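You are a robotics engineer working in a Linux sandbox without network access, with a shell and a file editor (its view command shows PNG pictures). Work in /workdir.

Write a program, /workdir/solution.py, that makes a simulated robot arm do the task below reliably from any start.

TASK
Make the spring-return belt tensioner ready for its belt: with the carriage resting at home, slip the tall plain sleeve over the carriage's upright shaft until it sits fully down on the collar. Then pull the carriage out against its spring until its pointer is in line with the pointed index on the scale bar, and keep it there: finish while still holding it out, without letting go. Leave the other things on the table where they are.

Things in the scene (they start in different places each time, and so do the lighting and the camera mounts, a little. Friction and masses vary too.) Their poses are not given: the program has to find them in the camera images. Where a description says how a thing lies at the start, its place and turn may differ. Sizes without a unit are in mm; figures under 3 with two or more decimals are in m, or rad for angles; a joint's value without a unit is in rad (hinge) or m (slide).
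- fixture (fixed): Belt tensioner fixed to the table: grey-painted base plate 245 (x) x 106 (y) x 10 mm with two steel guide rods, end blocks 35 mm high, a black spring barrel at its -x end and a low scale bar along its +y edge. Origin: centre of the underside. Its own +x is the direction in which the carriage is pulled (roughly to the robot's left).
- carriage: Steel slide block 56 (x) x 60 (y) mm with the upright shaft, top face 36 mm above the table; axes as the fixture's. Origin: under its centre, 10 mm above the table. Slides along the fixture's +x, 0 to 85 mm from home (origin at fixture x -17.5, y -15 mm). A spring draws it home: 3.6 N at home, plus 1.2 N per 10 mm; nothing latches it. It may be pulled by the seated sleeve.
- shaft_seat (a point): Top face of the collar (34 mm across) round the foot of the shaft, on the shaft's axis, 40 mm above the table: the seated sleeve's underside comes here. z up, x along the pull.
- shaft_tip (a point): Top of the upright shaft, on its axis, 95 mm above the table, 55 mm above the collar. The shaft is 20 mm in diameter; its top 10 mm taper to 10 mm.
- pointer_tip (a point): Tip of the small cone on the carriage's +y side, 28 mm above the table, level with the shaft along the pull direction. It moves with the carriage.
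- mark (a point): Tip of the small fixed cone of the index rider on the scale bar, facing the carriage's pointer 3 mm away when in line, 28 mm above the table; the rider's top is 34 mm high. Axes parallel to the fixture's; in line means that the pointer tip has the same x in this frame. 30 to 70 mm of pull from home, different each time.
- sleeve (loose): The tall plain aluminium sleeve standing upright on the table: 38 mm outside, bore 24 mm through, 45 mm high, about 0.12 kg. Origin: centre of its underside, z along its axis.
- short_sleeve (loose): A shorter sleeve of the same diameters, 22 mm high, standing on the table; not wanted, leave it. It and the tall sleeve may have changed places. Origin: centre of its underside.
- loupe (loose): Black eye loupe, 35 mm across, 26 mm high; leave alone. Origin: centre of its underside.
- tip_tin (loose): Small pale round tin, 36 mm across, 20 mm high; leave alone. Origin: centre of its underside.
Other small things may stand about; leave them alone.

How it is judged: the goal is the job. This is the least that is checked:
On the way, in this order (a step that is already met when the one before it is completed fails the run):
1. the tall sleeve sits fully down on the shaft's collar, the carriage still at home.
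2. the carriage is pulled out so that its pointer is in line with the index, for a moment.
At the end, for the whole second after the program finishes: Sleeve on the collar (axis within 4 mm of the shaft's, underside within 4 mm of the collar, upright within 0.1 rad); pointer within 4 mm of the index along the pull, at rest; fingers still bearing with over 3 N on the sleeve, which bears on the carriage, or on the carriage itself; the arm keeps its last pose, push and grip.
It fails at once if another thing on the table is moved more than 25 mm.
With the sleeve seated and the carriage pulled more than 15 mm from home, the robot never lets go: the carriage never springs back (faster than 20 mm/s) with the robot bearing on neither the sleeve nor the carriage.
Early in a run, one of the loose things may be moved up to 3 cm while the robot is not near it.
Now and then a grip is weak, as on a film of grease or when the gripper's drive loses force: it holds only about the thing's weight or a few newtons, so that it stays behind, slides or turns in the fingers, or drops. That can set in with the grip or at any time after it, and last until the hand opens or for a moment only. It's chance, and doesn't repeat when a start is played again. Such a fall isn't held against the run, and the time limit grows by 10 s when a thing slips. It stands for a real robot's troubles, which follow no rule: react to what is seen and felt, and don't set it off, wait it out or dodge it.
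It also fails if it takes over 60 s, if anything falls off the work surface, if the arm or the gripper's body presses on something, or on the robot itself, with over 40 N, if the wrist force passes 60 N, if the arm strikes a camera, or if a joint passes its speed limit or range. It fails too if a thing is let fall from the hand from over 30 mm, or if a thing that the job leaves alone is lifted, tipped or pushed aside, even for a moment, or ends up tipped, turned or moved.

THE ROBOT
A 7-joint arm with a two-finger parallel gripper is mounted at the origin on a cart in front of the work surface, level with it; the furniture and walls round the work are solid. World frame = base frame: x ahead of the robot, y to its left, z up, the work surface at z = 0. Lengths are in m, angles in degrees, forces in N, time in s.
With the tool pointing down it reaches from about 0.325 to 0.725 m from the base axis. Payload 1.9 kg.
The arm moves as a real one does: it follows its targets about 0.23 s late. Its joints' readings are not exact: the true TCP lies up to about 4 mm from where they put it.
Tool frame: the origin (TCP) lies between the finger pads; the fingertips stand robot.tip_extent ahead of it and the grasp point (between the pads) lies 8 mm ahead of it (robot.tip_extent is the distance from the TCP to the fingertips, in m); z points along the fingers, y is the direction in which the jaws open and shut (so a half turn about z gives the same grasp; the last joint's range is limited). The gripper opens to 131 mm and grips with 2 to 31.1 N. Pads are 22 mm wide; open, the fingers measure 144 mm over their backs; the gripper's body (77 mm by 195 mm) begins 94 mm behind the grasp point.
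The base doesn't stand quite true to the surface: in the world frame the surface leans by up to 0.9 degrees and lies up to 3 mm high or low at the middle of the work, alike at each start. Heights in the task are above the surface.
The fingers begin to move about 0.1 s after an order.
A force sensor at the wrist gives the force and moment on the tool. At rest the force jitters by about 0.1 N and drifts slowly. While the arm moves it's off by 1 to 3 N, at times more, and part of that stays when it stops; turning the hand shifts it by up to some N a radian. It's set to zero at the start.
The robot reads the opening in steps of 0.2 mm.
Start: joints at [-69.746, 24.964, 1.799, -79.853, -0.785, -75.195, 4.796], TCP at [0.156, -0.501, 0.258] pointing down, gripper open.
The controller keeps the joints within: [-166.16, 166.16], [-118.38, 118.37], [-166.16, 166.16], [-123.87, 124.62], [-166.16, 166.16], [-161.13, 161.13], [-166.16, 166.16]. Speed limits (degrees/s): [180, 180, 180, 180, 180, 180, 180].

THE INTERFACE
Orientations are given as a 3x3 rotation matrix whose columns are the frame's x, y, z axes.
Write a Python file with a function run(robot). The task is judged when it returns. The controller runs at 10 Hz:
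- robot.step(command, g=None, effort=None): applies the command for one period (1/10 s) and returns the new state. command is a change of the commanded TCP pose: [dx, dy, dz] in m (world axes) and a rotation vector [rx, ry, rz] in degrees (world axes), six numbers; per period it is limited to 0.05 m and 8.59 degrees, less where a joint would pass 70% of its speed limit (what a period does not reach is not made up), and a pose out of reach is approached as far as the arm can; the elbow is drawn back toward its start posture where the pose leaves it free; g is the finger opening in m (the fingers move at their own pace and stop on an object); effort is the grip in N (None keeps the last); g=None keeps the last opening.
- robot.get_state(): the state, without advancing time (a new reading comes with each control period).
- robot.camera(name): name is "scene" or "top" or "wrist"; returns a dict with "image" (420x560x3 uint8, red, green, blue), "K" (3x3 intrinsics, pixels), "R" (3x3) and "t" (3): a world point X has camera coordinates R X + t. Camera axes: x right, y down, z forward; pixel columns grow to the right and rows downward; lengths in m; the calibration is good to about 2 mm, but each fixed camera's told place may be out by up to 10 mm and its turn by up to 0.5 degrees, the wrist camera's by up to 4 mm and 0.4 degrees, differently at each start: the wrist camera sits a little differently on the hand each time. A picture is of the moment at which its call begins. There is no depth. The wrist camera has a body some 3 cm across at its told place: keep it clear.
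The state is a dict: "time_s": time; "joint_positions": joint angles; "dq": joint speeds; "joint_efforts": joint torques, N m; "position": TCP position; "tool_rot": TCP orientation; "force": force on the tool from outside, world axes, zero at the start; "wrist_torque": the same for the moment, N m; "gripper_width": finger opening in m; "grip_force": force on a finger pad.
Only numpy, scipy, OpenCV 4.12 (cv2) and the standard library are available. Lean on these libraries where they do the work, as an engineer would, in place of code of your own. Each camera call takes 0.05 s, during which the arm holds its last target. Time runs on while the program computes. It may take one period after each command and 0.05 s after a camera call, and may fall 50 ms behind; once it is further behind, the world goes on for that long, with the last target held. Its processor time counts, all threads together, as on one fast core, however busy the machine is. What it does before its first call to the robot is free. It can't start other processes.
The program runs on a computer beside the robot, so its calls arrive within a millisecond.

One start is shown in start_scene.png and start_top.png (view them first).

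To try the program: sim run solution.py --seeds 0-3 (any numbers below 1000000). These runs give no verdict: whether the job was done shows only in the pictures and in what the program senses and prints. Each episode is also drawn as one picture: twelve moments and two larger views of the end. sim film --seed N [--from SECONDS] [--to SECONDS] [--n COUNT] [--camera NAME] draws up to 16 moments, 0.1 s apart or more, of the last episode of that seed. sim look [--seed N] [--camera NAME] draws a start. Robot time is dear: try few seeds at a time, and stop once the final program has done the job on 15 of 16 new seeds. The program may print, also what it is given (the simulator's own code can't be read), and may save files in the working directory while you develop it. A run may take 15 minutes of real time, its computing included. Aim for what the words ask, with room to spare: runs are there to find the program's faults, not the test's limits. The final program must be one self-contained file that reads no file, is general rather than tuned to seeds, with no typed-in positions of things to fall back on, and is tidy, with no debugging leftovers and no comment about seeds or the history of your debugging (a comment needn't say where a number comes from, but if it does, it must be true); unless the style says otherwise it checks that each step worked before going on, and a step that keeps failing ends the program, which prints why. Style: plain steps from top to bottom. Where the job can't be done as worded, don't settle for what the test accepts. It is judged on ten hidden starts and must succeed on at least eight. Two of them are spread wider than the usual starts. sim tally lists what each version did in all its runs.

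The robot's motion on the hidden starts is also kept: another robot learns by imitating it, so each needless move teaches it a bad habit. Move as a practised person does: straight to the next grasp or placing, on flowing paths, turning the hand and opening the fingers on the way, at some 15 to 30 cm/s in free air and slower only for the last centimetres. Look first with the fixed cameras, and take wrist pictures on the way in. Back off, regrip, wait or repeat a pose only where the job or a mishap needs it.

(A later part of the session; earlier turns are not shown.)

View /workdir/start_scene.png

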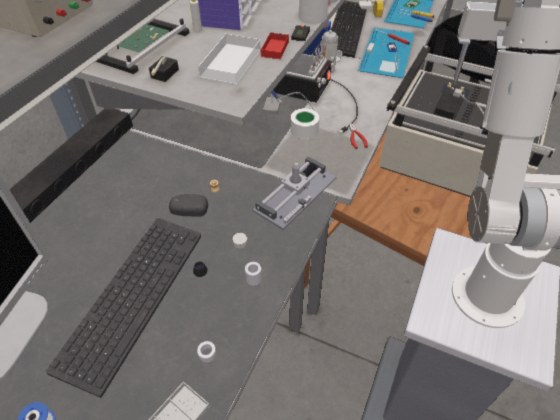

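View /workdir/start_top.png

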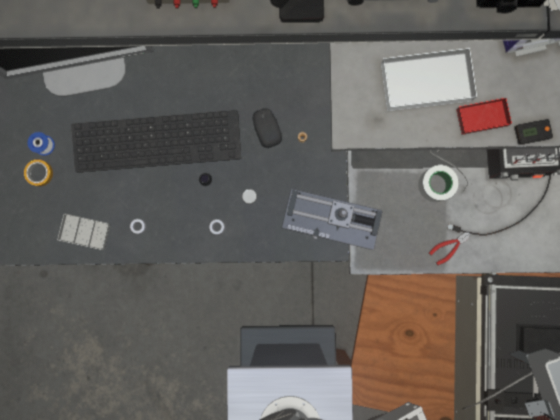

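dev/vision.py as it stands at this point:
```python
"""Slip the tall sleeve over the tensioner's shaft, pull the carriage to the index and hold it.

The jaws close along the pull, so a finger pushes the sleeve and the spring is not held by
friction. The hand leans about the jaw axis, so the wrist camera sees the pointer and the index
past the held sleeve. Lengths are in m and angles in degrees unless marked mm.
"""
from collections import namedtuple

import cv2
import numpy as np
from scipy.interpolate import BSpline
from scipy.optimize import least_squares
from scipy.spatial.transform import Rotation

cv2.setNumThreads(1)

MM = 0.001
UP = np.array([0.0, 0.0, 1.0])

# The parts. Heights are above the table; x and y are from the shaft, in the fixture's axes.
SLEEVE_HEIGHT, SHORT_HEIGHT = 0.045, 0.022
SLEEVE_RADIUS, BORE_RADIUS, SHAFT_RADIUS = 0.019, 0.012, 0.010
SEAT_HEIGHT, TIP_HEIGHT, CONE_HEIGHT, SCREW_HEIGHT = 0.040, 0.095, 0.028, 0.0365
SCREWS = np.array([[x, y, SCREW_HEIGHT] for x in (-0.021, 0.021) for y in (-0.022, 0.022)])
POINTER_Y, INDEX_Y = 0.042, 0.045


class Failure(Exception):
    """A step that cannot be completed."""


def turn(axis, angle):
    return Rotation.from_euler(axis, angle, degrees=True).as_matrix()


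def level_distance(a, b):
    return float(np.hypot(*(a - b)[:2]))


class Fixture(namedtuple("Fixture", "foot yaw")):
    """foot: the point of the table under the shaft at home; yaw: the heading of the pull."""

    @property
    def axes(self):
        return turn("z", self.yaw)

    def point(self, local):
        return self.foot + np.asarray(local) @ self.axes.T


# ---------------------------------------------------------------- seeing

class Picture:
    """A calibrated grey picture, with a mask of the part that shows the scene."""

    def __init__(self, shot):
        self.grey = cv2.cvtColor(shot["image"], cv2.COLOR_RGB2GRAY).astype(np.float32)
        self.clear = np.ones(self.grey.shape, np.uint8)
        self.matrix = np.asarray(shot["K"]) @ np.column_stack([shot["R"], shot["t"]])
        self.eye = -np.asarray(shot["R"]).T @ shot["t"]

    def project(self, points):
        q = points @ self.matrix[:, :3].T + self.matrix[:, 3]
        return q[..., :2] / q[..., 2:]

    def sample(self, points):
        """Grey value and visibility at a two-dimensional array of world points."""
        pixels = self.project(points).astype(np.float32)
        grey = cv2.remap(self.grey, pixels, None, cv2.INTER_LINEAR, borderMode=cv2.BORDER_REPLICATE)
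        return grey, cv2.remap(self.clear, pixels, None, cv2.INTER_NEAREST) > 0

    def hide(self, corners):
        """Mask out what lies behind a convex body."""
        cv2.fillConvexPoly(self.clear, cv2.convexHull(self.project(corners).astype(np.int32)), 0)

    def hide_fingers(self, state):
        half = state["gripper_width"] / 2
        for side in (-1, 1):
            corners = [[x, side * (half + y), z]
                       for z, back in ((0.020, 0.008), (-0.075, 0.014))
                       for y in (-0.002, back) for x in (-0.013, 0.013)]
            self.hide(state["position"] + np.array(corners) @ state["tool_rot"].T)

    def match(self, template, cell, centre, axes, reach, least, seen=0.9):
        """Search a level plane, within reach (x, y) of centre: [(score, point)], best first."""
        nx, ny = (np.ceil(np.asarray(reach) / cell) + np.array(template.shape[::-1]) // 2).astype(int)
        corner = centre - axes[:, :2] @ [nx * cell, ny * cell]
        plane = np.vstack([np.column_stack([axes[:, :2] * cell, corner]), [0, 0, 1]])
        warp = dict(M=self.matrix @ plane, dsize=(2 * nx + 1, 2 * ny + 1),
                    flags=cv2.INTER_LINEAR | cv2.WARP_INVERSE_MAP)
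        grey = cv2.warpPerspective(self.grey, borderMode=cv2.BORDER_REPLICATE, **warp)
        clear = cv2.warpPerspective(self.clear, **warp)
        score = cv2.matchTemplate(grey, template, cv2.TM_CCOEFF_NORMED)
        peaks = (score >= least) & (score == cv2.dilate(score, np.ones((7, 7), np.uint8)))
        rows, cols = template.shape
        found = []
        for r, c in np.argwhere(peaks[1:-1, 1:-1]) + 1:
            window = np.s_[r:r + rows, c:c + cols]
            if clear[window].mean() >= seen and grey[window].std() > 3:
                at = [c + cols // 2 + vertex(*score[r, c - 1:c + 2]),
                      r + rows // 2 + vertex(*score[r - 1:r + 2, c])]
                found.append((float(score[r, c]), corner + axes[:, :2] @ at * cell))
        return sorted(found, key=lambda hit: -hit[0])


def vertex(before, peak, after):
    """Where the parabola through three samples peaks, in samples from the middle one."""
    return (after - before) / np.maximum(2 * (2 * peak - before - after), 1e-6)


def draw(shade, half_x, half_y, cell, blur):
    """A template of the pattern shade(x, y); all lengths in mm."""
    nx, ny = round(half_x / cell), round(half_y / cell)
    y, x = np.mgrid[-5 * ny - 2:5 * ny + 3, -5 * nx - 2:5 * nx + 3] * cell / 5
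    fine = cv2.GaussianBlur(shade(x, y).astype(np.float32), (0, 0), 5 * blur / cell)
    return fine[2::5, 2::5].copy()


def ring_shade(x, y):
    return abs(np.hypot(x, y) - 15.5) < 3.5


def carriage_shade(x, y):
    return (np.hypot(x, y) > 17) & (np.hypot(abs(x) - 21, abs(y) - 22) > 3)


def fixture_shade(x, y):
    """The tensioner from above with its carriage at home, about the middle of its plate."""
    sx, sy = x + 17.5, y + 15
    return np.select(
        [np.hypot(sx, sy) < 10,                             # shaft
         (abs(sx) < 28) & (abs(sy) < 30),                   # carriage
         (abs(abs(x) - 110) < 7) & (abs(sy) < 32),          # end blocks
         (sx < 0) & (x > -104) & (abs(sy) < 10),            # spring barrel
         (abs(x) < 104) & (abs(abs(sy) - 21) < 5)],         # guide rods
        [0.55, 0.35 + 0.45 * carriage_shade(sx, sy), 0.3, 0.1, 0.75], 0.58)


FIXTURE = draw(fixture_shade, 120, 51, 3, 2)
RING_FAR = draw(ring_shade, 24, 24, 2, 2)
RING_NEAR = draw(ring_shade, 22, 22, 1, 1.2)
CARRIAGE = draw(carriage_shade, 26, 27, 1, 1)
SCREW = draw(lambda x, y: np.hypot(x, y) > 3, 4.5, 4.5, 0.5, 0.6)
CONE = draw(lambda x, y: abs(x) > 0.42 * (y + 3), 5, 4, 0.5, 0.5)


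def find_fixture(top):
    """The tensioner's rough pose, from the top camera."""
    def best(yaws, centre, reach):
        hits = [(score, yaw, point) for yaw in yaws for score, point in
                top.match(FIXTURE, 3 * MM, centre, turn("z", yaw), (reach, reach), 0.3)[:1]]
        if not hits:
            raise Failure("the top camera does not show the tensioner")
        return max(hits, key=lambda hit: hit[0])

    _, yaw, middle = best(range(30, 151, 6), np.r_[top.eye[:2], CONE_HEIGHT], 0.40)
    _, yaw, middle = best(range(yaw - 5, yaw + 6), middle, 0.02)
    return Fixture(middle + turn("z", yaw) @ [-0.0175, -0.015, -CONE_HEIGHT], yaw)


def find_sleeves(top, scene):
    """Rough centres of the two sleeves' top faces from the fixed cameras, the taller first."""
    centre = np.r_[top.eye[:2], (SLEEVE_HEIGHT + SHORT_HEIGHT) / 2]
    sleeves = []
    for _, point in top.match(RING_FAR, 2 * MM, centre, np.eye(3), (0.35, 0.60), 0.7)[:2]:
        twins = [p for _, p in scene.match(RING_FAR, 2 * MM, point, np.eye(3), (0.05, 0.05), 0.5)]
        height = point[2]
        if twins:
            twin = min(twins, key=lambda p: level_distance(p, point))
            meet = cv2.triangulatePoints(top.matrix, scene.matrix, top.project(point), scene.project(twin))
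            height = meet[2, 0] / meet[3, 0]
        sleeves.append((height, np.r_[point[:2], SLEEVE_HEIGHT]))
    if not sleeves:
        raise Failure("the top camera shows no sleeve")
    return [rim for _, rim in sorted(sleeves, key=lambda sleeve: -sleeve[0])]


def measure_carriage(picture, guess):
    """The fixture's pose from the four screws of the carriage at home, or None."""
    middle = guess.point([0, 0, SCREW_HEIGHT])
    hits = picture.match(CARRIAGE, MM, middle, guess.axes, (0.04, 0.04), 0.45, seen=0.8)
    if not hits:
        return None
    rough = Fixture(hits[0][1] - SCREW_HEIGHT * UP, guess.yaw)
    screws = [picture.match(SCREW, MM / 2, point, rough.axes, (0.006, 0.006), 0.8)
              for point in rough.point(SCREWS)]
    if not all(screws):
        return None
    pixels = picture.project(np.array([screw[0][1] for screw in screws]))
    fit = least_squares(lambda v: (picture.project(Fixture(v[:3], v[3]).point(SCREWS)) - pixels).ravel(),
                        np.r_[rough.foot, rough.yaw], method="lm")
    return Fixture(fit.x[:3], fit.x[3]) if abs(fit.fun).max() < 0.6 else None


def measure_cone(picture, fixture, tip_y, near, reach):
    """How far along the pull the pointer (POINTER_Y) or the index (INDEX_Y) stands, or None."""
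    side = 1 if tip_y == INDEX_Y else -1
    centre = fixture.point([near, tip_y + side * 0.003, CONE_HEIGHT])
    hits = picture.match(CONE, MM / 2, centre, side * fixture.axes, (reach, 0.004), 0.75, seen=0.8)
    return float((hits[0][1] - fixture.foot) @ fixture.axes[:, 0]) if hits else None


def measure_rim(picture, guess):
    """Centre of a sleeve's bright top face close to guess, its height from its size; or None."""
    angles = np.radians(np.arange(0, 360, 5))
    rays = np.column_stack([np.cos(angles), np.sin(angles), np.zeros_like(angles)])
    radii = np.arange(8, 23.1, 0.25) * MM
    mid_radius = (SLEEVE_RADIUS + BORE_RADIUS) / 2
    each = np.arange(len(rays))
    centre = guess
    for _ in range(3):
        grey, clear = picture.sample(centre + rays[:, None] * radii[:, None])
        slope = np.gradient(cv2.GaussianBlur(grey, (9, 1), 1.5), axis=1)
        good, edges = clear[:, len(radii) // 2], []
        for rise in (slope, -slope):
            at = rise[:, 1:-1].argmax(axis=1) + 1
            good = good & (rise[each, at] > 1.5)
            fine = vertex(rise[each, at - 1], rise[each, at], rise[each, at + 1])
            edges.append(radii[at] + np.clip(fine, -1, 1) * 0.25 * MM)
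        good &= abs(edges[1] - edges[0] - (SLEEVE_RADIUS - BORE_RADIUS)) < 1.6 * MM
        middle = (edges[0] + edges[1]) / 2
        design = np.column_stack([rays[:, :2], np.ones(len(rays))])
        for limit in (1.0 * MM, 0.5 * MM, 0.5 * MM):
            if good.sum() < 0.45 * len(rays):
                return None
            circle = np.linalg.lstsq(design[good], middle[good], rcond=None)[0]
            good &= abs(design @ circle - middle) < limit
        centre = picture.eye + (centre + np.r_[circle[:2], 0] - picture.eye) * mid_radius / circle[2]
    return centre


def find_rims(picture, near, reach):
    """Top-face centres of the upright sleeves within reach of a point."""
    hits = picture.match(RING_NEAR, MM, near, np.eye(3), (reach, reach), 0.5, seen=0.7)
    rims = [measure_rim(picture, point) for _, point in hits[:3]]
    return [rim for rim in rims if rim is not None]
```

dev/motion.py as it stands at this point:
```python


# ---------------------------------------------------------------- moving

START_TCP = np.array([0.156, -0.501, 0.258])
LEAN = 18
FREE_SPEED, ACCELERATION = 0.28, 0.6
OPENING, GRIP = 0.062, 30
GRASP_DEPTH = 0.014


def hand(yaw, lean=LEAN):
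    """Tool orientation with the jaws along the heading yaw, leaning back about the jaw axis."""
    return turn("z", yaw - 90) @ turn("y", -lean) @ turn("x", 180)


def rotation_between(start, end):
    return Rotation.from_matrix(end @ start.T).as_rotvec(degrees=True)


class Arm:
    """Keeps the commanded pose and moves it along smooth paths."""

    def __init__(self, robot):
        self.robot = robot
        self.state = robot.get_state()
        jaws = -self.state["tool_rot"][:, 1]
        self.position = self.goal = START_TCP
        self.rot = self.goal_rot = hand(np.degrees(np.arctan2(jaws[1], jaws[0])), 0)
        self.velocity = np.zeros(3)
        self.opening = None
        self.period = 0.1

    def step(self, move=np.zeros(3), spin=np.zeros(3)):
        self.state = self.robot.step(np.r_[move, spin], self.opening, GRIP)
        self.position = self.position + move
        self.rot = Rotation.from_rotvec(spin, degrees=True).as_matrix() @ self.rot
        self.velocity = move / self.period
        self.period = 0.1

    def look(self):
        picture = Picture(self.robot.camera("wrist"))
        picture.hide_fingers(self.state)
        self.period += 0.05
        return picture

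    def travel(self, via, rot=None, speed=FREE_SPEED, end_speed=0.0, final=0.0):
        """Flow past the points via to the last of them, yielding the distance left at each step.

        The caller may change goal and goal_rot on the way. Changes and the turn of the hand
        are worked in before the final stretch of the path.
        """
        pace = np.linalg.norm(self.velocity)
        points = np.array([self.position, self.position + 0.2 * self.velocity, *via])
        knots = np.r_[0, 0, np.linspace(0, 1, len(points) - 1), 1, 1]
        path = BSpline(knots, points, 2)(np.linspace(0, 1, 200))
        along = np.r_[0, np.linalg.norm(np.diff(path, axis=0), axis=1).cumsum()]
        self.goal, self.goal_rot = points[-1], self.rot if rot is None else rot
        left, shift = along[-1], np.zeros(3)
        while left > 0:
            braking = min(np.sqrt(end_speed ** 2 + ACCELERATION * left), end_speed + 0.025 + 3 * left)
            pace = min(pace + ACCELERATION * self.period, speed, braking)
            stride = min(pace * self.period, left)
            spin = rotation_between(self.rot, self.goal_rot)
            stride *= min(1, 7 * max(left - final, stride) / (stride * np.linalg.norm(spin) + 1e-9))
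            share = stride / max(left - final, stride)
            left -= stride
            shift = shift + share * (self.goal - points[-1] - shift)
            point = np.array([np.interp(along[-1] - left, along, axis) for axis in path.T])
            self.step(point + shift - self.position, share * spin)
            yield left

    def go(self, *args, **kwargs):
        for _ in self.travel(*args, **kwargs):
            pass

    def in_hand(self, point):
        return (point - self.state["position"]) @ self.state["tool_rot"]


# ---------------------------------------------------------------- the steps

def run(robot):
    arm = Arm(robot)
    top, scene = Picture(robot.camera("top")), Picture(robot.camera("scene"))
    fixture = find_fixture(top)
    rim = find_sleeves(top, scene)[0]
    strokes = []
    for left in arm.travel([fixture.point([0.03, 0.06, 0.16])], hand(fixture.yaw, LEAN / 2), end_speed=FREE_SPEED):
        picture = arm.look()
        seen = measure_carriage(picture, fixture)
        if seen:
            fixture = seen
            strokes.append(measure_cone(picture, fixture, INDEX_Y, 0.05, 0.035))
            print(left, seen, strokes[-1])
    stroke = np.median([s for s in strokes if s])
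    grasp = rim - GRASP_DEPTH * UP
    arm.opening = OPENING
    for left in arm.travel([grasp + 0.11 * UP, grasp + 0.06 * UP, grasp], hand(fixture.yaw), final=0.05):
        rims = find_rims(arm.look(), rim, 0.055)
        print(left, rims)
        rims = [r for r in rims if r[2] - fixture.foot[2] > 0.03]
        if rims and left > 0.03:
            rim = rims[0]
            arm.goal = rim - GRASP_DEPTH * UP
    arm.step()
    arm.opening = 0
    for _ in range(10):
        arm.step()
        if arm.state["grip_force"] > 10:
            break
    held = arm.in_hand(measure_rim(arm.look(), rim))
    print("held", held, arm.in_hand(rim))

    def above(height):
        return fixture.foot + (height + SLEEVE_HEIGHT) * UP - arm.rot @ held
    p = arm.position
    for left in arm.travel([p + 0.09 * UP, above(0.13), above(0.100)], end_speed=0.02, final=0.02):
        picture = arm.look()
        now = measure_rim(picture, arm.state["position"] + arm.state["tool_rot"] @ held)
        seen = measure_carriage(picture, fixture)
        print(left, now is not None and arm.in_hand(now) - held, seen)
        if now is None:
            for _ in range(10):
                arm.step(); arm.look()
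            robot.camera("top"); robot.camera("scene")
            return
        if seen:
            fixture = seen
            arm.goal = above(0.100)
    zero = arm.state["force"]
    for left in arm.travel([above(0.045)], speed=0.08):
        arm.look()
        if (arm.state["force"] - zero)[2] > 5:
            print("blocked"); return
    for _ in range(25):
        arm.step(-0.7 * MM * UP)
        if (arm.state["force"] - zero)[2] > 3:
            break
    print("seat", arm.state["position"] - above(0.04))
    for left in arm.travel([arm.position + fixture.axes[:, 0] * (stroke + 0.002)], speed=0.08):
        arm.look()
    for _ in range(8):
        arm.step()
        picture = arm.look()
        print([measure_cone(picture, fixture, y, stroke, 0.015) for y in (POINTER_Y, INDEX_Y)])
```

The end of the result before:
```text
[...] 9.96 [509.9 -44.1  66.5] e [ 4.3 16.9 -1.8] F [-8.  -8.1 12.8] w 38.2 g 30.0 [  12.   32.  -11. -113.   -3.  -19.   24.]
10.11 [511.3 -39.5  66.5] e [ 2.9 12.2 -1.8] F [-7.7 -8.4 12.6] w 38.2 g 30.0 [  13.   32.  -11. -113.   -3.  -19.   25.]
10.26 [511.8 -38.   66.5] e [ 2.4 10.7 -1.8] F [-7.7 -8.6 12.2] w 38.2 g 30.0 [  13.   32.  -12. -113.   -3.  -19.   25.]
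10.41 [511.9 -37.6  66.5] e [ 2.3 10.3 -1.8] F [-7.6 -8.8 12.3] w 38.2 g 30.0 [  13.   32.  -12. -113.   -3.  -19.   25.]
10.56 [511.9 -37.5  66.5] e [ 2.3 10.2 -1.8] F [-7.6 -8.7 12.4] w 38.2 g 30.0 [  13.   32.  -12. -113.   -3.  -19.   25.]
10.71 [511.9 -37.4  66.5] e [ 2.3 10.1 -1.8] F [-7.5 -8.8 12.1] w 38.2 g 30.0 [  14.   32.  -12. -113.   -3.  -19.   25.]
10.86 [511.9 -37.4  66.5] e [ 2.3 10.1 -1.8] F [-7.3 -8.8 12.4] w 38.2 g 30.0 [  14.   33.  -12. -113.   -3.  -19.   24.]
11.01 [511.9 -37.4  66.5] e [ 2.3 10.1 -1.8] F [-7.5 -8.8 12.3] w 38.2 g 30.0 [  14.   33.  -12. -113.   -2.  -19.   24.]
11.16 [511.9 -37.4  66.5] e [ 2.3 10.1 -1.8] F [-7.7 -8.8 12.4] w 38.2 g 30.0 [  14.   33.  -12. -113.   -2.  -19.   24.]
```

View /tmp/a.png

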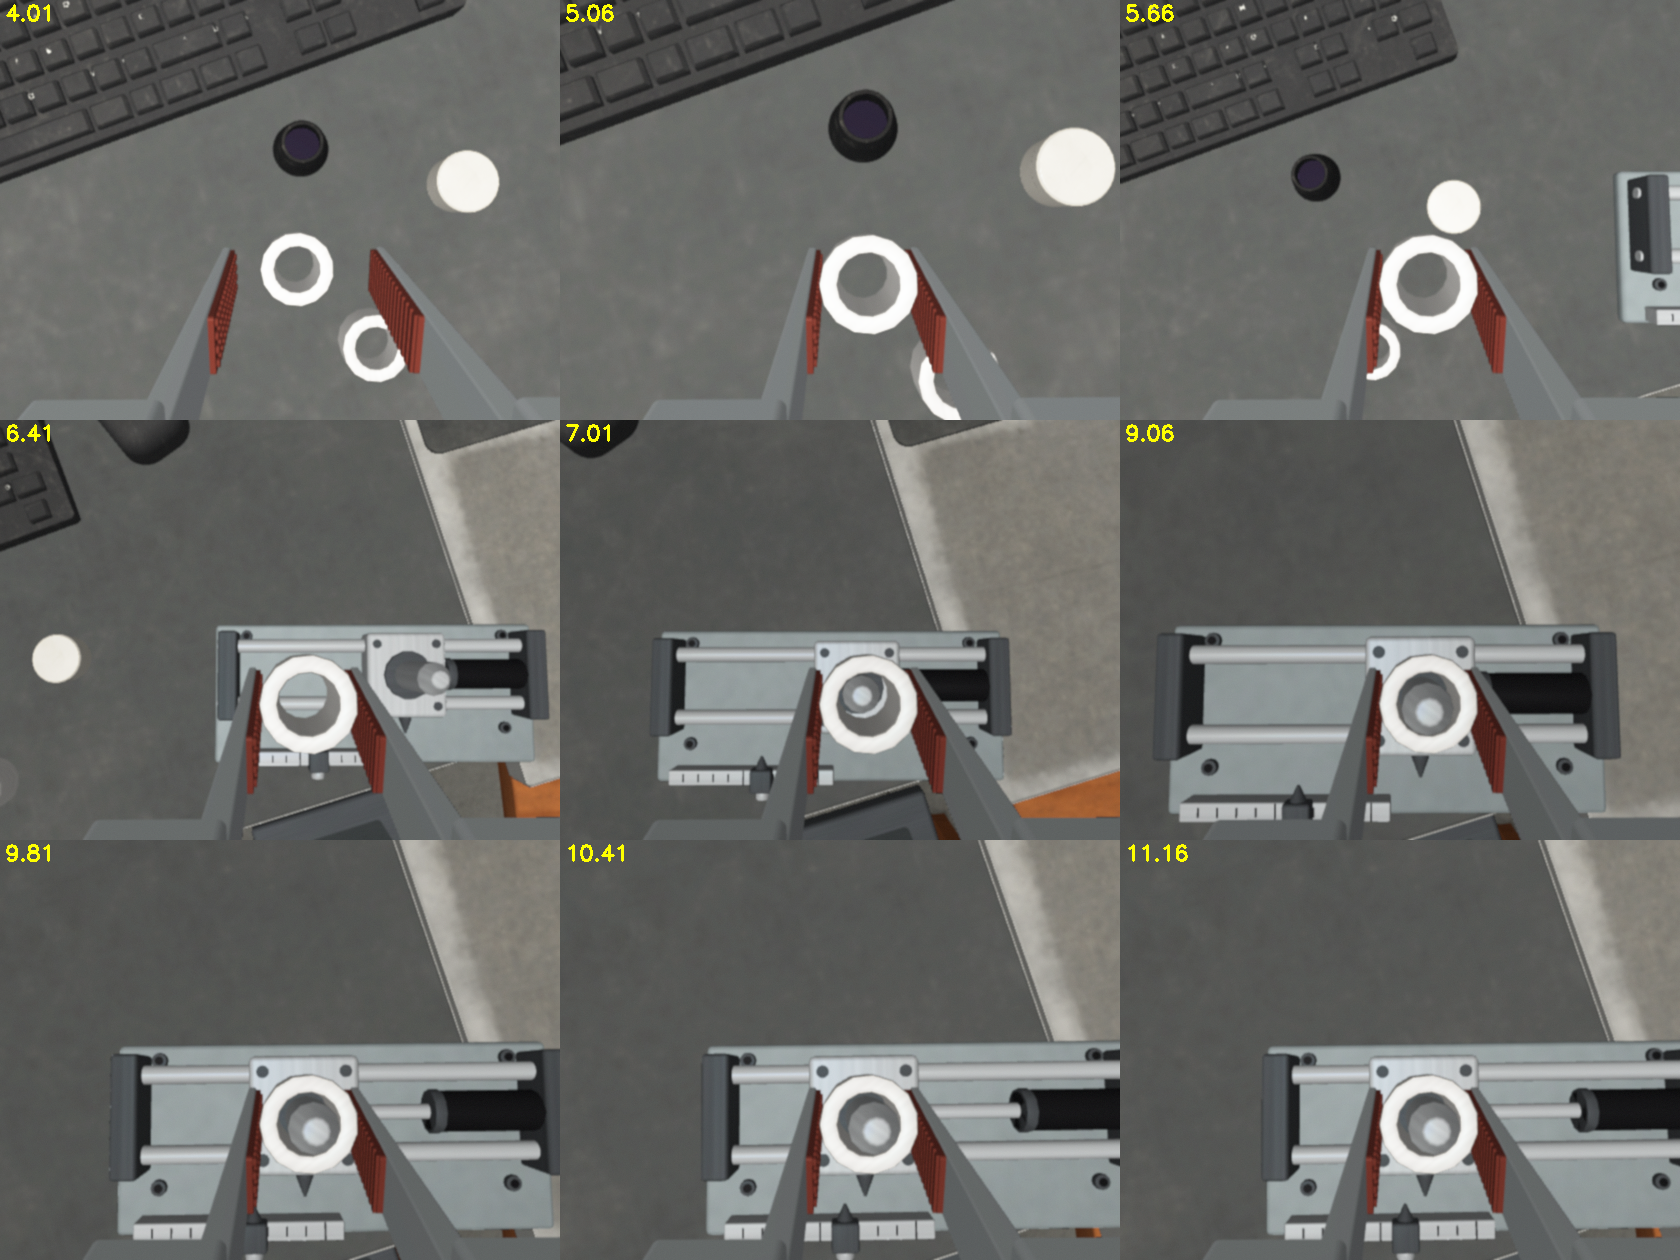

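```bash
cd /workdir; python3 - <<'E'
v=open('dev/vision.py').read()
v=v.replace("    mid_radius = (SLEEVE_RADIUS + BORE_RADIUS) / 2\n","").replace("mid_radius","RIM_RADIUS")
v=v.replace("SEAT_HEIGHT, TIP","RIM_RADIUS = 0.0153             # mean radius of a sleeve's faceted top face, its \"rim\"\nSEAT_HEIGHT, TIP",1)
v=v.replace('''def turn(axis''','''class Mishap(Exception):
    """A step went wrong in a way that a fresh grip on the sleeve may mend."""


def turn(axis''',1)
v+='''

def measure_clutter(picture, rim):
    """Per heading and distance round a sleeve: where something stands, and where that was seen."""
    picture.hide(np.vstack([rim + 0.022 * RAYS, rim + 0.022 * RAYS - SLEEVE_HEIGHT * UP]))
    radii = np.arange(26, 48, 2)[:, None] * MM
    grey, clear = picture.sample(rim - (SLEEVE_HEIGHT - SHORT_HEIGHT) * UP + RAYS[:, None] * radii)
    table = np.median(grey[clear]) if clear.any() else 0
    return np.array([clear & (abs(grey - table) > 0.3 * table), clear], float)
'''
v=v.replace('''    angles = np.radians(np.arange(0, 360, 5))
    rays = np.column_stack([np.cos(angles), np.sin(angles), np.zeros_like(angles)])
''','').replace("rays","RAYS")
v=v.replace('''1.0])

# The parts''','''1.0])
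HEADINGS = np.arange(0, 360, 5)
RAYS = Rotation.from_euler("z", HEADINGS[:, None], degrees=True).apply([1, 0, 0])

# The parts''')
open('dev/vision.py','w').write(v)
E
cat > dev/motion.py <<'E'


# ---------------------------------------------------------------- moving

START_TCP = np.array([0.156, -0.501, 0.258])        # the arm's commanded position at the start
LEAN = 18
FREE_SPEED, ACCELERATION = 0.28, 0.6
OPENING = 0.062
FIRM_GRIP, LIGHT_GRIP = 30, 4                       # N
GRASP_DEPTH = 0.015                                 # of the TCP below the rim


def hand(yaw, lean=LEAN):
    """Tool orientation with the jaws along the heading yaw, leaning back about the jaw axis."""
    return turn("z", yaw - 90) @ turn("y", -lean) @ turn("x", 180)


def rotation_between(start, end):
    return Rotation.from_matrix(end @ start.T).as_rotvec(degrees=True)


class Arm:
    """Keeps the commanded pose, moves it along smooth paths and keeps track of the held sleeve."""

    def __init__(self, robot):
        self.robot = robot
        self.state = robot.get_state()
        jaws = -self.state["tool_rot"][:, 1]
        self.position = self.goal = START_TCP
        self.rot = self.goal_rot = hand(np.degrees(np.arctan2(jaws[1], jaws[0])), 0)
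        self.velocity = np.zeros(3)
        self.period = 0.1                           # of the coming step, its pictures included
        self.opening, self.effort = None, FIRM_GRIP
        self.held = self.first_held = None          # the held rim, in the tool frame

    def step(self, move=(0, 0, 0), spin=(0, 0, 0)):
        self.state = self.robot.step(np.r_[move, spin].astype(float), self.opening, self.effort)
        self.position = self.position + move
        self.rot = Rotation.from_rotvec(spin, degrees=True).as_matrix() @ self.rot
        self.velocity = np.asarray(move) / self.period
        self.period = 0.1

    def look(self):
        picture = Picture(self.robot.camera("wrist"))
        picture.hide_fingers(self.state)
        self.period += 0.05
        return picture

    def travel(self, via, rot=None, speed=FREE_SPEED, end_speed=0.0, final=0.0):
        """Flow past the points via to the last of them, yielding the distance left at each step.

        The caller may change goal and goal_rot on the way. Such changes and the turn of the
        hand are worked in before the final stretch of the path.
        """
        pace = np.linalg.norm(self.velocity)
        points = np.array([self.position, self.position + 0.15 * self.velocity, *via])
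        knots = np.r_[0, 0, np.linspace(0, 1, len(points) - 1), 1, 1]
        path = BSpline(knots, points, 2)(np.linspace(0, 1, 200))
        along = np.r_[0, np.linalg.norm(np.diff(path, axis=0), axis=1).cumsum()]
        self.goal, self.goal_rot = points[-1], self.rot if rot is None else rot
        left, shift = max(along[-1], MM), np.zeros(3)
        while left > 0:
            braking = min(np.sqrt(end_speed ** 2 + ACCELERATION * left), end_speed + 0.025 + 3 * left)
            pace = min(pace + ACCELERATION * self.period, speed, braking)
            stride = min(pace * self.period, left)
            share = stride / max(left - final, stride)
            spin = share * rotation_between(self.rot, self.goal_rot)
            swerve = share * (self.goal - points[-1] - shift)
            excess = max(1, np.linalg.norm(spin) / 7, np.linalg.norm(swerve) / 0.015)
            left, shift = left - stride / excess, shift + swerve / excess
            point = np.array([np.interp(along[-1] - left, along, axis) for axis in path.T])
            self.step(point + shift - self.position, spin / excess)
            yield left

    def go(self, via, rot=None, **pace):
        for _ in self.travel(via, rot, **pace):
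            pass

    def halt(self):
        """Stop short: take back most of the lead that the target has on the arm."""
        back = 0.7 * (self.state["position"] - self.position)
        self.step(back / max(1, np.linalg.norm(back) / 0.035))
        self.velocity = np.zeros(3)

    def release(self):
        self.opening, self.effort = OPENING, FIRM_GRIP
        for _ in range(10):
            self.step()
            if self.state["gripper_width"] > OPENING - 0.005:
                return
        raise Failure("the fingers do not open")

    @property
    def holding(self):
        return self.state["gripper_width"] > 2 * SLEEVE_RADIUS - 0.004

    @property
    def rim(self):
        return self.state["position"] + self.state["tool_rot"] @ self.held

    @property
    def slip(self):
        return np.linalg.norm(self.held - self.first_held)

    def note_rim(self, rim):
        if rim is not None:
            self.held = (rim - self.state["position"]) @ self.state["tool_rot"]

    def watch_sleeve(self):
        """Check that the sleeve is still held, see where it sits, and return the picture."""
        if not self.holding:
            self.halt()
            raise Mishap("the sleeve slipped out of the fingers")
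        picture = self.look()
        self.note_rim(measure_rim(picture, self.rim))
        return picture

    def tcp_for(self, rim, rot):
        """Where the TCP must be, turned to rot, for the held rim to be at rim."""
        return rim - rot @ self.held
E
cat > dev/steps.py <<'E'


# ---------------------------------------------------------------- the steps

def rim_over_shaft(fixture, underside):
    return fixture.foot + (underside + SLEEVE_HEIGHT) * UP


def on_shaft(rim, fixture):
    return level_distance(rim, fixture.foot) < SHAFT_RADIUS


def find_tall_rim(picture, near, reach, fixture):
    least = fixture.foot[2] + (SLEEVE_HEIGHT + SHORT_HEIGHT) / 2
    return next((rim for rim in find_rims(picture, near, reach) if rim[2] > least), None)


def clearest_yaw(clutter, wanted):
    """The heading of the jaws closest to the wanted one that leaves room for both fingers."""
    blocked = (clutter[0] / np.maximum(clutter[1], 1)).sum(axis=1)
    turns = np.arange(-80, 81, 10)
    under_fingers = abs((HEADINGS - wanted - turns[:, None] + 90) % 180 - 90) < 25
    return wanted + turns[np.argmin(under_fingers @ blocked + abs(turns) / 20)]


def survey(arm, rough):
    """Pass over the tensioner on the way to the sleeve; return its exact pose and the stroke."""
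    poses, strokes = [], []
    for vantage in ([0.03, 0.06, 0.16], [0.06, 0.09, 0.16], [0.02, 0.0, 0.15]):
        for _ in arm.travel([rough.point(vantage)], hand(rough.yaw, LEAN / 2), end_speed=FREE_SPEED):
            picture = arm.look()
            fixture = measure_carriage(picture, rough)
            if fixture:
                poses.append([*fixture.foot, fixture.yaw])
                strokes.append(measure_cone(picture, fixture, INDEX_Y, 0.05, 0.035))
        strokes = [stroke for stroke in strokes if stroke is not None]
        if strokes:
            pose = np.median(poses[-3:], axis=0)
            return Fixture(pose[:3], pose[3]), float(np.median(strokes))
    raise Failure("the wrist camera does not show the carriage and the index")


def reach_for(arm, rim, fixture):
    """Bring the open fingers round the tall sleeve, following it by eye; return its rim."""
    grasp = rim - GRASP_DEPTH * UP
    via = [grasp]
    if level_distance(arm.position, grasp) > 0.008:
        height = max(grasp[2] + 0.07, min(arm.position[2], grasp[2] + 0.11))
        via = [np.r_[grasp[:2], height], grasp + 0.055 * UP, grasp]
        if arm.position[2] < height:
            via.insert(0, np.r_[arm.position[:2], height])
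    arm.opening, clutter, seen = OPENING, 0, False
    for left in arm.travel(via, hand(fixture.yaw) if len(via) > 1 else None, final=0.05):
        picture = arm.look()
        found = find_tall_rim(picture, rim, 0.06, fixture)
        if found is not None:
            rim, seen = found, True
            arm.goal = rim - GRASP_DEPTH * UP
            if left > 0.08 and not on_shaft(rim, fixture):
                clutter = clutter + measure_clutter(picture, rim)
                arm.goal_rot = hand(clearest_yaw(clutter, fixture.yaw))
        if left < 0.05 and not seen:
            arm.halt()
            raise Mishap("the tall sleeve is not where it was expected")
    return rim


def close_on_sleeve(arm):
    """Let the hand arrive, close the fingers and check that they hold a sleeve's width."""
    for _ in range(6):
        if np.linalg.norm(arm.state["position"] - arm.position) < 0.004:
            break
        arm.step()
    arm.opening, arm.effort = 0.0, FIRM_GRIP
    for _ in range(12):
        arm.step()
        if arm.state["grip_force"] > 0.2 and abs(arm.state["gripper_width"] - 2 * SLEEVE_RADIUS) < 0.0015:
            return
    raise Mishap("the fingers did not close on the sleeve")


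def grip(arm, rim):
    """Grip the upright sleeve and see where it sits in the hand."""
    close_on_sleeve(arm)
    rims = find_rims(arm.look(), rim, 0.012)
    if not rims:
        raise Mishap("the sleeve is not upright between the fingers")
    arm.note_rim(rims[0])
    arm.first_held = arm.held


def put_back(arm, rim, via=()):
    """Lower the held sleeve onto the place where it stood."""
    for _ in arm.travel([*via, arm.tcp_for(rim + MM * UP, arm.rot)]):
        arm.watch_sleeve()
        arm.goal = arm.tcp_for(rim + MM * UP, arm.rot)


def carry(arm, rim, fixture):
    """Carry the sleeve from its place, rim, to just above the shaft's tip."""
    rot = hand(fixture.yaw)
    hover = rim_over_shaft(fixture, TIP_HEIGHT + 0.003)
    end = arm.tcp_for(hover, rot)
    via = [arm.position + 0.04 * UP, arm.position + 0.08 * UP, end + 0.028 * UP, end + 0.016 * UP, end]
    for _ in arm.travel(via, end_speed=0.02, final=0.04):
        arm.watch_sleeve()
        if arm.slip > 0.003 and level_distance(arm.rim, rim) < 0.02:
            arm.halt()
            put_back(arm, rim)
            raise Mishap("the sleeve slid in the fingers as it was lifted")
        arm.goal = arm.tcp_for(hover, rot)
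        if arm.position[2] > rim[2] + 0.015:
            arm.goal_rot = rot


def push_down(arm, fixture, unloaded):
    """Lower the sleeve along the shaft until it meets resistance; tell whether it is seated."""
    def push():
        return arm.state["force"][2] - unloaded[2]

    seated = rim_over_shaft(fixture, SEAT_HEIGHT)
    for _ in arm.travel([arm.tcp_for(seated + MM * UP, arm.rot)], speed=0.08):
        arm.watch_sleeve()
        if push() > 6:
            arm.halt()
            break
    for _ in range(10):
        if push() > 2:
            break
        arm.step(-0.9 * MM * UP)
        arm.watch_sleeve()
    return on_shaft(arm.rim, fixture) and arm.rim[2] < seated[2] + 0.003


def seat(arm, rim, fixture):
    """Seat the sleeve on the collar; return the wrist force with nothing bearing on the hand."""
    unloaded = arm.state["force"]
    for arm.effort in (FIRM_GRIP, LIGHT_GRIP, LIGHT_GRIP):  # held lightly, it lines up with the shaft
        if push_down(arm, fixture, unloaded):
            if arm.slip > 0.003 or arm.state["grip_force"] < FIRM_GRIP / 2:
                raise Mishap("the grip on the seated sleeve is too poor for the pull")
            return unloaded
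    arm.effort = FIRM_GRIP
    if on_shaft(rim, fixture):
        raise Failure("the sleeve is stuck on the shaft")
    clear = arm.tcp_for(rim_over_shaft(fixture, TIP_HEIGHT + 0.01), arm.rot)
    put_back(arm, rim, [clear, clear + 0.02 * UP, rim + 0.08 * UP, rim + 0.03 * UP])
    raise Mishap("the sleeve did not go down the shaft")


def pull(arm, fixture, stroke, unloaded):
    """Draw the carriage out until the camera shows the pointer at rest in line with the index."""
    along = fixture.axes[:, 0]
    home = arm.state["position"] @ along + BORE_RADIUS - SHAFT_RADIUS
    level = arm.state["position"][2]
    stride = under_way = 0.0                        # under_way: commanded, not yet followed
    steady = 0
    for _ in range(80):
        picture = arm.look()
        slack = arm.state["gripper_width"] / 2 - SLEEVE_RADIUS
        pulled = arm.state["position"] @ along - slack - home
        pointer = measure_cone(picture, fixture, POINTER_Y, pulled, 0.010)
        index = measure_cone(picture, fixture, INDEX_Y, stroke, 0.008)
        seen = pointer is not None and index is not None
        gap = index - pointer if seen else stroke - pulled
        home += gap - (stroke - pulled)
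        load = arm.state["force"] - unloaded
        steady = steady + 1 if max(abs(gap), abs(under_way)) < 0.7 * MM else 0
        if steady >= 2 and seen and load @ along < -3:
            return gap
        if not arm.holding:
            raise Failure("the fingers lost the sleeve during the pull")
        stride = np.clip(0.65 * (gap - 0.9 * under_way), -0.010, min(max(stride, 0) + 0.007, 0.015))
        under_way = 0.4 * under_way + stride
        # Keep the sleeve pressed on the collar with about 3 N.
        height = np.clip(arm.position[2] + 0.04 * MM * (load[2] - 3), level - 0.003, level + MM)
        arm.step(stride * along + (height - arm.position[2]) * UP)
    raise Failure("the pointer was not seen to come to rest at the index")


def find_again(arm, fixture):
    """After a mishap, open the hand and find the tall sleeve; return its rim."""
    arm.release()
    for rise in (0, 1):
        if rise:
            arm.opening = 0.13
            arm.go([np.r_[arm.position[:2], 0.2]], hand(fixture.yaw, 0))
            for _ in range(8): arm.step()
            arm.robot.camera("top"); arm.robot.camera("scene")
        picture = arm.look()
        for near, reach in ((rim_over_shaft(fixture, SEAT_HEIGHT), 0.01), (np.r_[arm.position[:2], SLEEVE_HEIGHT], 0.2)):
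            rim = find_tall_rim(picture, near, reach, fixture)
            if rim is not None:
                return rim
    raise Failure("the tall sleeve cannot be found")


def do_job(robot):
    arm = Arm(robot)
    top, scene = Picture(robot.camera("top")), Picture(robot.camera("scene"))
    rough = find_fixture(top)
    rim = find_sleeves(top, scene)[0]
    fixture, stroke = survey(arm, rough)

    for attempt in range(5):
        try:
            if attempt:
                rim = find_again(arm, fixture)
            rim = reach_for(arm, rim, fixture)
            grip(arm, rim)
            if not on_shaft(rim, fixture):
                carry(arm, rim, fixture)
            unloaded = seat(arm, rim, fixture)
            break
        except Mishap as mishap:
            print(f"Mishap at {arm.state['time_s']:.1f} s: {mishap}.")
    else:
        raise Failure("the sleeve could not be seated in five tries")

    gap = pull(arm, fixture, stroke, unloaded)
    print(f"Holding the carriage {stroke / MM:.1f} mm out, the pointer {abs(gap) / MM:.1f} mm from the index.")


def run(robot):
    try:
        do_job(robot)
    except Failure as failure:
        print(f"Stopped: {failure}.")
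E
cat >> dev/wrap.py <<'E'

_seat,_pull,_grip=seat,pull,grip
def grip(arm,rim):
    _grip(arm,rim); print(' grip t=%.1f'%arm.state['time_s'],rim,'held',arm.held*1e3,'err',(arm.position-arm.state['position'])*1e3,arm.state['joint_positions'].round(), 'jawyaw %.0f'%np.degrees(np.arctan2(-arm.rot[1,1],-arm.rot[0,1])))
def seat(arm,rim,fixture):
    n=len(arm.robot.log);u=_seat(arm,rim,fixture)
    print(' seat t=%.1f'%arm.state['time_s'],fixture.foot,'%.0f'%fixture.yaw,'off',((arm.rim-rim_over_shaft(fixture,SEAT_HEIGHT))*1e3).round(1),'maxF',abs(np.array([l[2]['force']-u for l in arm.robot.log[n:]])).max(0).round(1));return u
def pull(arm,fixture,stroke,u):
    z=arm.state['position'][2];g=_pull(arm,fixture,stroke,u);t=arm.state['time_s']
    for _ in range(6): arm.step()
    p=arm.watch_sleeve()
    print(' end t=%.1f'%t,[measure_cone(p,fixture,y,stroke,.01) for y in (POINTER_Y,INDEX_Y)],'F',((arm.state['force']-u)@fixture.axes).round(1),'dz %.1f slip %.1f'%((arm.state['position'][2]-z)*1e3,arm.slip*1e3),'grip',arm.state['grip_force']);return g
E
echo 'cd /workdir; cat dev/vision.py dev/motion.py dev/steps.py > solution.py; cat solution.py dev/wrap.py > dev/try.py' > dev/mk.sh; sh dev/mk.sh; sim run dev/try.py --seeds 1-4
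```

```text
seed 1: ran (9.38 s, 0.08 s of it while the program computed)
  peaks (forces smoothed over 0.04 s; joint_speed as a share of its limit): {'wrist_N': 1.8, 'joint_speed': 0.22}
  printed:
    Mishap at 4.6 s: the sleeve is not upright between the fingers.
    Mishap at 5.5 s: the sleeve is not upright between the fingers.
    Mishap at 6.3 s: the sleeve is not upright between the fingers.
    Mishap at 7.2 s: the sleeve is not upright between the fingers.
    Mishap at 8.0 s: the sleeve is not upright between the fingers.
    Stopped: the sleeve could not be seated in five tries.
    log /workdir/data/run_005.pkl976
seed 2: ran (10.09 s, 0.09 s of it while the program computed)
  peaks (forces smoothed over 0.04 s; joint_speed as a share of its limit): {'wrist_N': 3.48, 'joint_speed': 0.22}
  printed:
    Mishap at 5.3 s: the sleeve is not upright between the fingers.
    Mishap at 6.2 s: the sleeve is not upright between the fingers.
    Mishap at 7.0 s: the sleeve is not upright between the fingers.
    Mishap at 7.9 s: the sleeve is not upright between the fingers.
    Mishap at 8.7 s: the sleeve is not upright between the fingers.
    Stopped: the sleeve could not be seated in five tries.
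    log /workdir/data/run_006.pkl563
seed 3: ran (9.99 s, 0.09 s of it while the program computed)
  peaks (forces smoothed over 0.04 s; joint_speed as a share of its limit): {'wrist_N': 1.75, 'joint_speed': 0.33}
  printed:
    Mishap at 5.2 s: the sleeve is not upright between the fingers.
    Mishap at 6.1 s: the sleeve is not upright between the fingers.
    Mishap at 6.9 s: the sleeve is not upright between the fingers.
    Mishap at 7.8 s: the sleeve is not upright between the fingers.
    Mishap at 8.6 s: the sleeve is not upright between the fingers.
    Stopped: the sleeve could not be seated in five tries.
    log /workdir/data/run_003.pkl699
seed 4: ran (9.34 s, 0.09 s of it while the program computed)
  peaks (forces smoothed over 0.04 s; joint_speed as a share of its limit): {'wrist_N': 2.1, 'joint_speed': 0.26}
  printed:
    Mishap at 4.6 s: the sleeve is not upright between the fingers.
    Mishap at 5.4 s: the sleeve is not upright between the fingers.
    Mishap at 6.3 s: the sleeve is not upright between the fingers.
    Mishap at 7.1 s: the sleeve is not upright between the fingers.
    Mishap at 8.0 s: the sleeve is not upright between the fingers.
    Stopped: the sleeve could not be seated in five tries.
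    log /workdir/data/run_004.pkl651
seed 1 drawn, picture: /workdir/pics/film_7_1.png
seed 2 drawn, picture: /workdir/pics/film_7_2.png
seed 3 drawn, picture: /workdir/pics/film_7_3.png
seed 4 drawn, picture: /workdir/pics/film_7_4.png
4 run
```

```bash
cd /workdir; cat > dev/t3.py <<'E'
import sys,pickle,glob;sys.path.insert(0,'.')
from solution import *
np.set_printoptions(precision=4,suppress=True);out=[]
for fn in sorted(glob.glob('data/run_00[3-6]*')):
    log,pics=pickle.load(open(fn,'rb'))
    for n,s,k in [p for p in pics if p[1]['grip_force']>0][:2]:
        p=Picture(k);p.hide_fingers(s);g=s['position']+.015*UP
        h=p.match(RING_NEAR,MM,g,np.eye(3),(.012,.012),.2,seen=0)
        r=measure_rim(p,h[0][1])
        print(fn,s['gripper_width'],s['grip_force'],[a for a,_ in h],[len(p.match(RING_NEAR,MM,g,np.eye(3),(.012,.012),.5,seen=q)) for q in (.4,.5,.6,.7)],r is not None and (r-s['position'])@s['tool_rot'],(p.eye-s['position'])@s['tool_rot'])
    im=k['image'][...,::-1].copy();cv2.drawContours(im,cv2.findContours(p.clear,1,1)[0],-1,(0,255,0));out.append(cv2.resize(im[200:,200:420],None,fx=2,fy=2))
cv2.imwrite('/tmp/a.png',np.hstack(out))
E
python3 dev/t3.py
```

View /tmp/a.png

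```text
data/run_003.pkl699 0.038164 29.98452588904911 [0.8881204128265381] [1, 1, 1, 0] [ 0.0045  0.0008 -0.0144] [ 0.0705 -0.0091 -0.1582]
data/run_003.pkl699 0.038164 29.988025638599538 [0.8916572332382202] [1, 1, 1, 0] [ 0.0047  0.0008 -0.0149] [ 0.0705 -0.0091 -0.1582]
data/run_004.pkl651 0.038164 29.981213339196984 [0.9286313652992249] [1, 1, 1, 0] [ 0.0047  0.0007 -0.0144] [ 0.0705 -0.0091 -0.1582]
data/run_004.pkl651 0.038164 29.98563447727065 [0.925576388835907] [1, 1, 1, 0] [ 0.0047  0.0007 -0.0148] [ 0.0705 -0.0091 -0.1582]
data/run_005.pkl976 0.038164 29.980952686455566 [0.9180028438568115] [1, 1, 1, 0] [ 0.0048 -0.0021 -0.0143] [ 0.0705 -0.0091 -0.1582]
data/run_005.pkl976 0.038164 29.97670776938321 [0.9169427156448364] [1, 1, 1, 0] [ 0.0049 -0.0021 -0.0148] [ 0.0705 -0.0091 -0.1582]
data/run_006.pkl563 0.037787999999999995 29.98023585005285 [0.9085630774497986] [1, 1, 1, 0] [ 0.005   0.0011 -0.0149] [ 0.0705 -0.0091 -0.1582]
data/run_006.pkl563 0.037787999999999995 29.98112588514232 [0.9033821225166321] [1, 1, 1, 0] [ 0.0047  0.0012 -0.0147] [ 0.0705 -0.0091 -0.1582]
```

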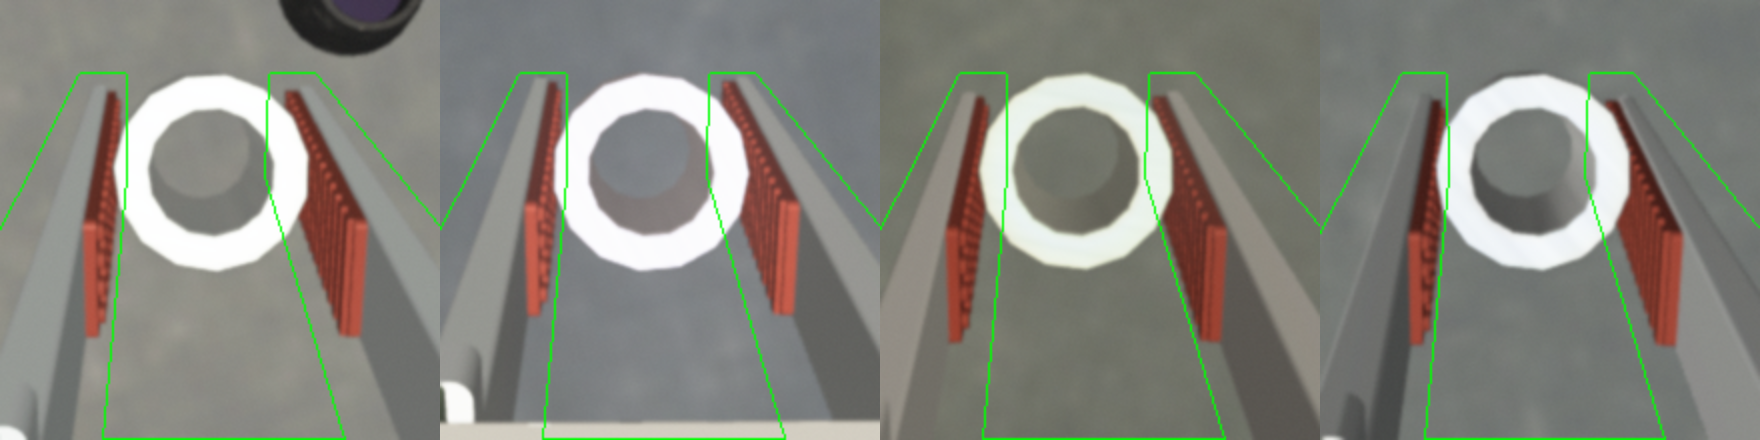

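```bash
cd /workdir; sed -i 's/0.5, seen=0.7)/0.5, seen=0.4)/' dev/vision.py; sh dev/mk.sh; sim run dev/try.py --seeds 1-2
```

```text
seed 1: ran (11.47 s, 0.07 s of it while the program computed)
  peaks (forces smoothed over 0.04 s; joint_speed as a share of its limit): {'wrist_N': 9.03, 'joint_speed': 0.25}
  printed:
     grip t=4.6 [0.5586 0.1029 0.0429] held [  4.8275  -2.0586 -14.2544] err [-0.0951  0.4125 -0.0081] [   9.   37.    6. -109.  -12.  -17.   10.] jawyaw 105
     seat t=7.9 [ 0.5594 -0.1296 -0.0003] 105 off [ 0.6 -0.4 -1.3] maxF [0.7 0.9 4.2]
     end t=9.5 [0.042409727193415174, 0.04232549812644721] F [-9.2 -0.2  0.6] dz -0.2 slip 0.9 grip 29.96204582392238
    Holding the carriage 42.6 mm out, the pointer 0.2 mm from the index.
    log /workdir/data/run_007.pkl366
seed 2: ran (13.67 s, 0.07 s of it while the program computed)
  peaks (forces smoothed over 0.04 s; joint_speed as a share of its limit): {'wrist_N': 10.64, 'joint_speed': 0.24}
  printed:
     grip t=5.3 [0.5649 0.328  0.0403] held [  4.9819   1.1424 -14.8871] err [0.0192 0.1062 0.0336] [ 39.  48.   2. -86. -27. -38.  75.] jawyaw 75
     seat t=9.7 [ 0.5896 -0.1857 -0.0008] 75 off [ 0.3 -0.4 -1.8] maxF [0.8 0.6 3. ]
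     end t=11.7 [0.05357750211656089, 0.05378248193860048] F [-10.5  -0.2   3.8] dz 0.2 slip 0.5 grip 29.970789198414423
    Holding the carriage 53.7 mm out, the pointer 0.4 mm from the index.
    log /workdir/data/run_008.pkl321
seed 1 drawn, picture: /workdir/pics/film_9_1.png
seed 2 drawn, picture: /workdir/pics/film_9_2.png
2 run
```

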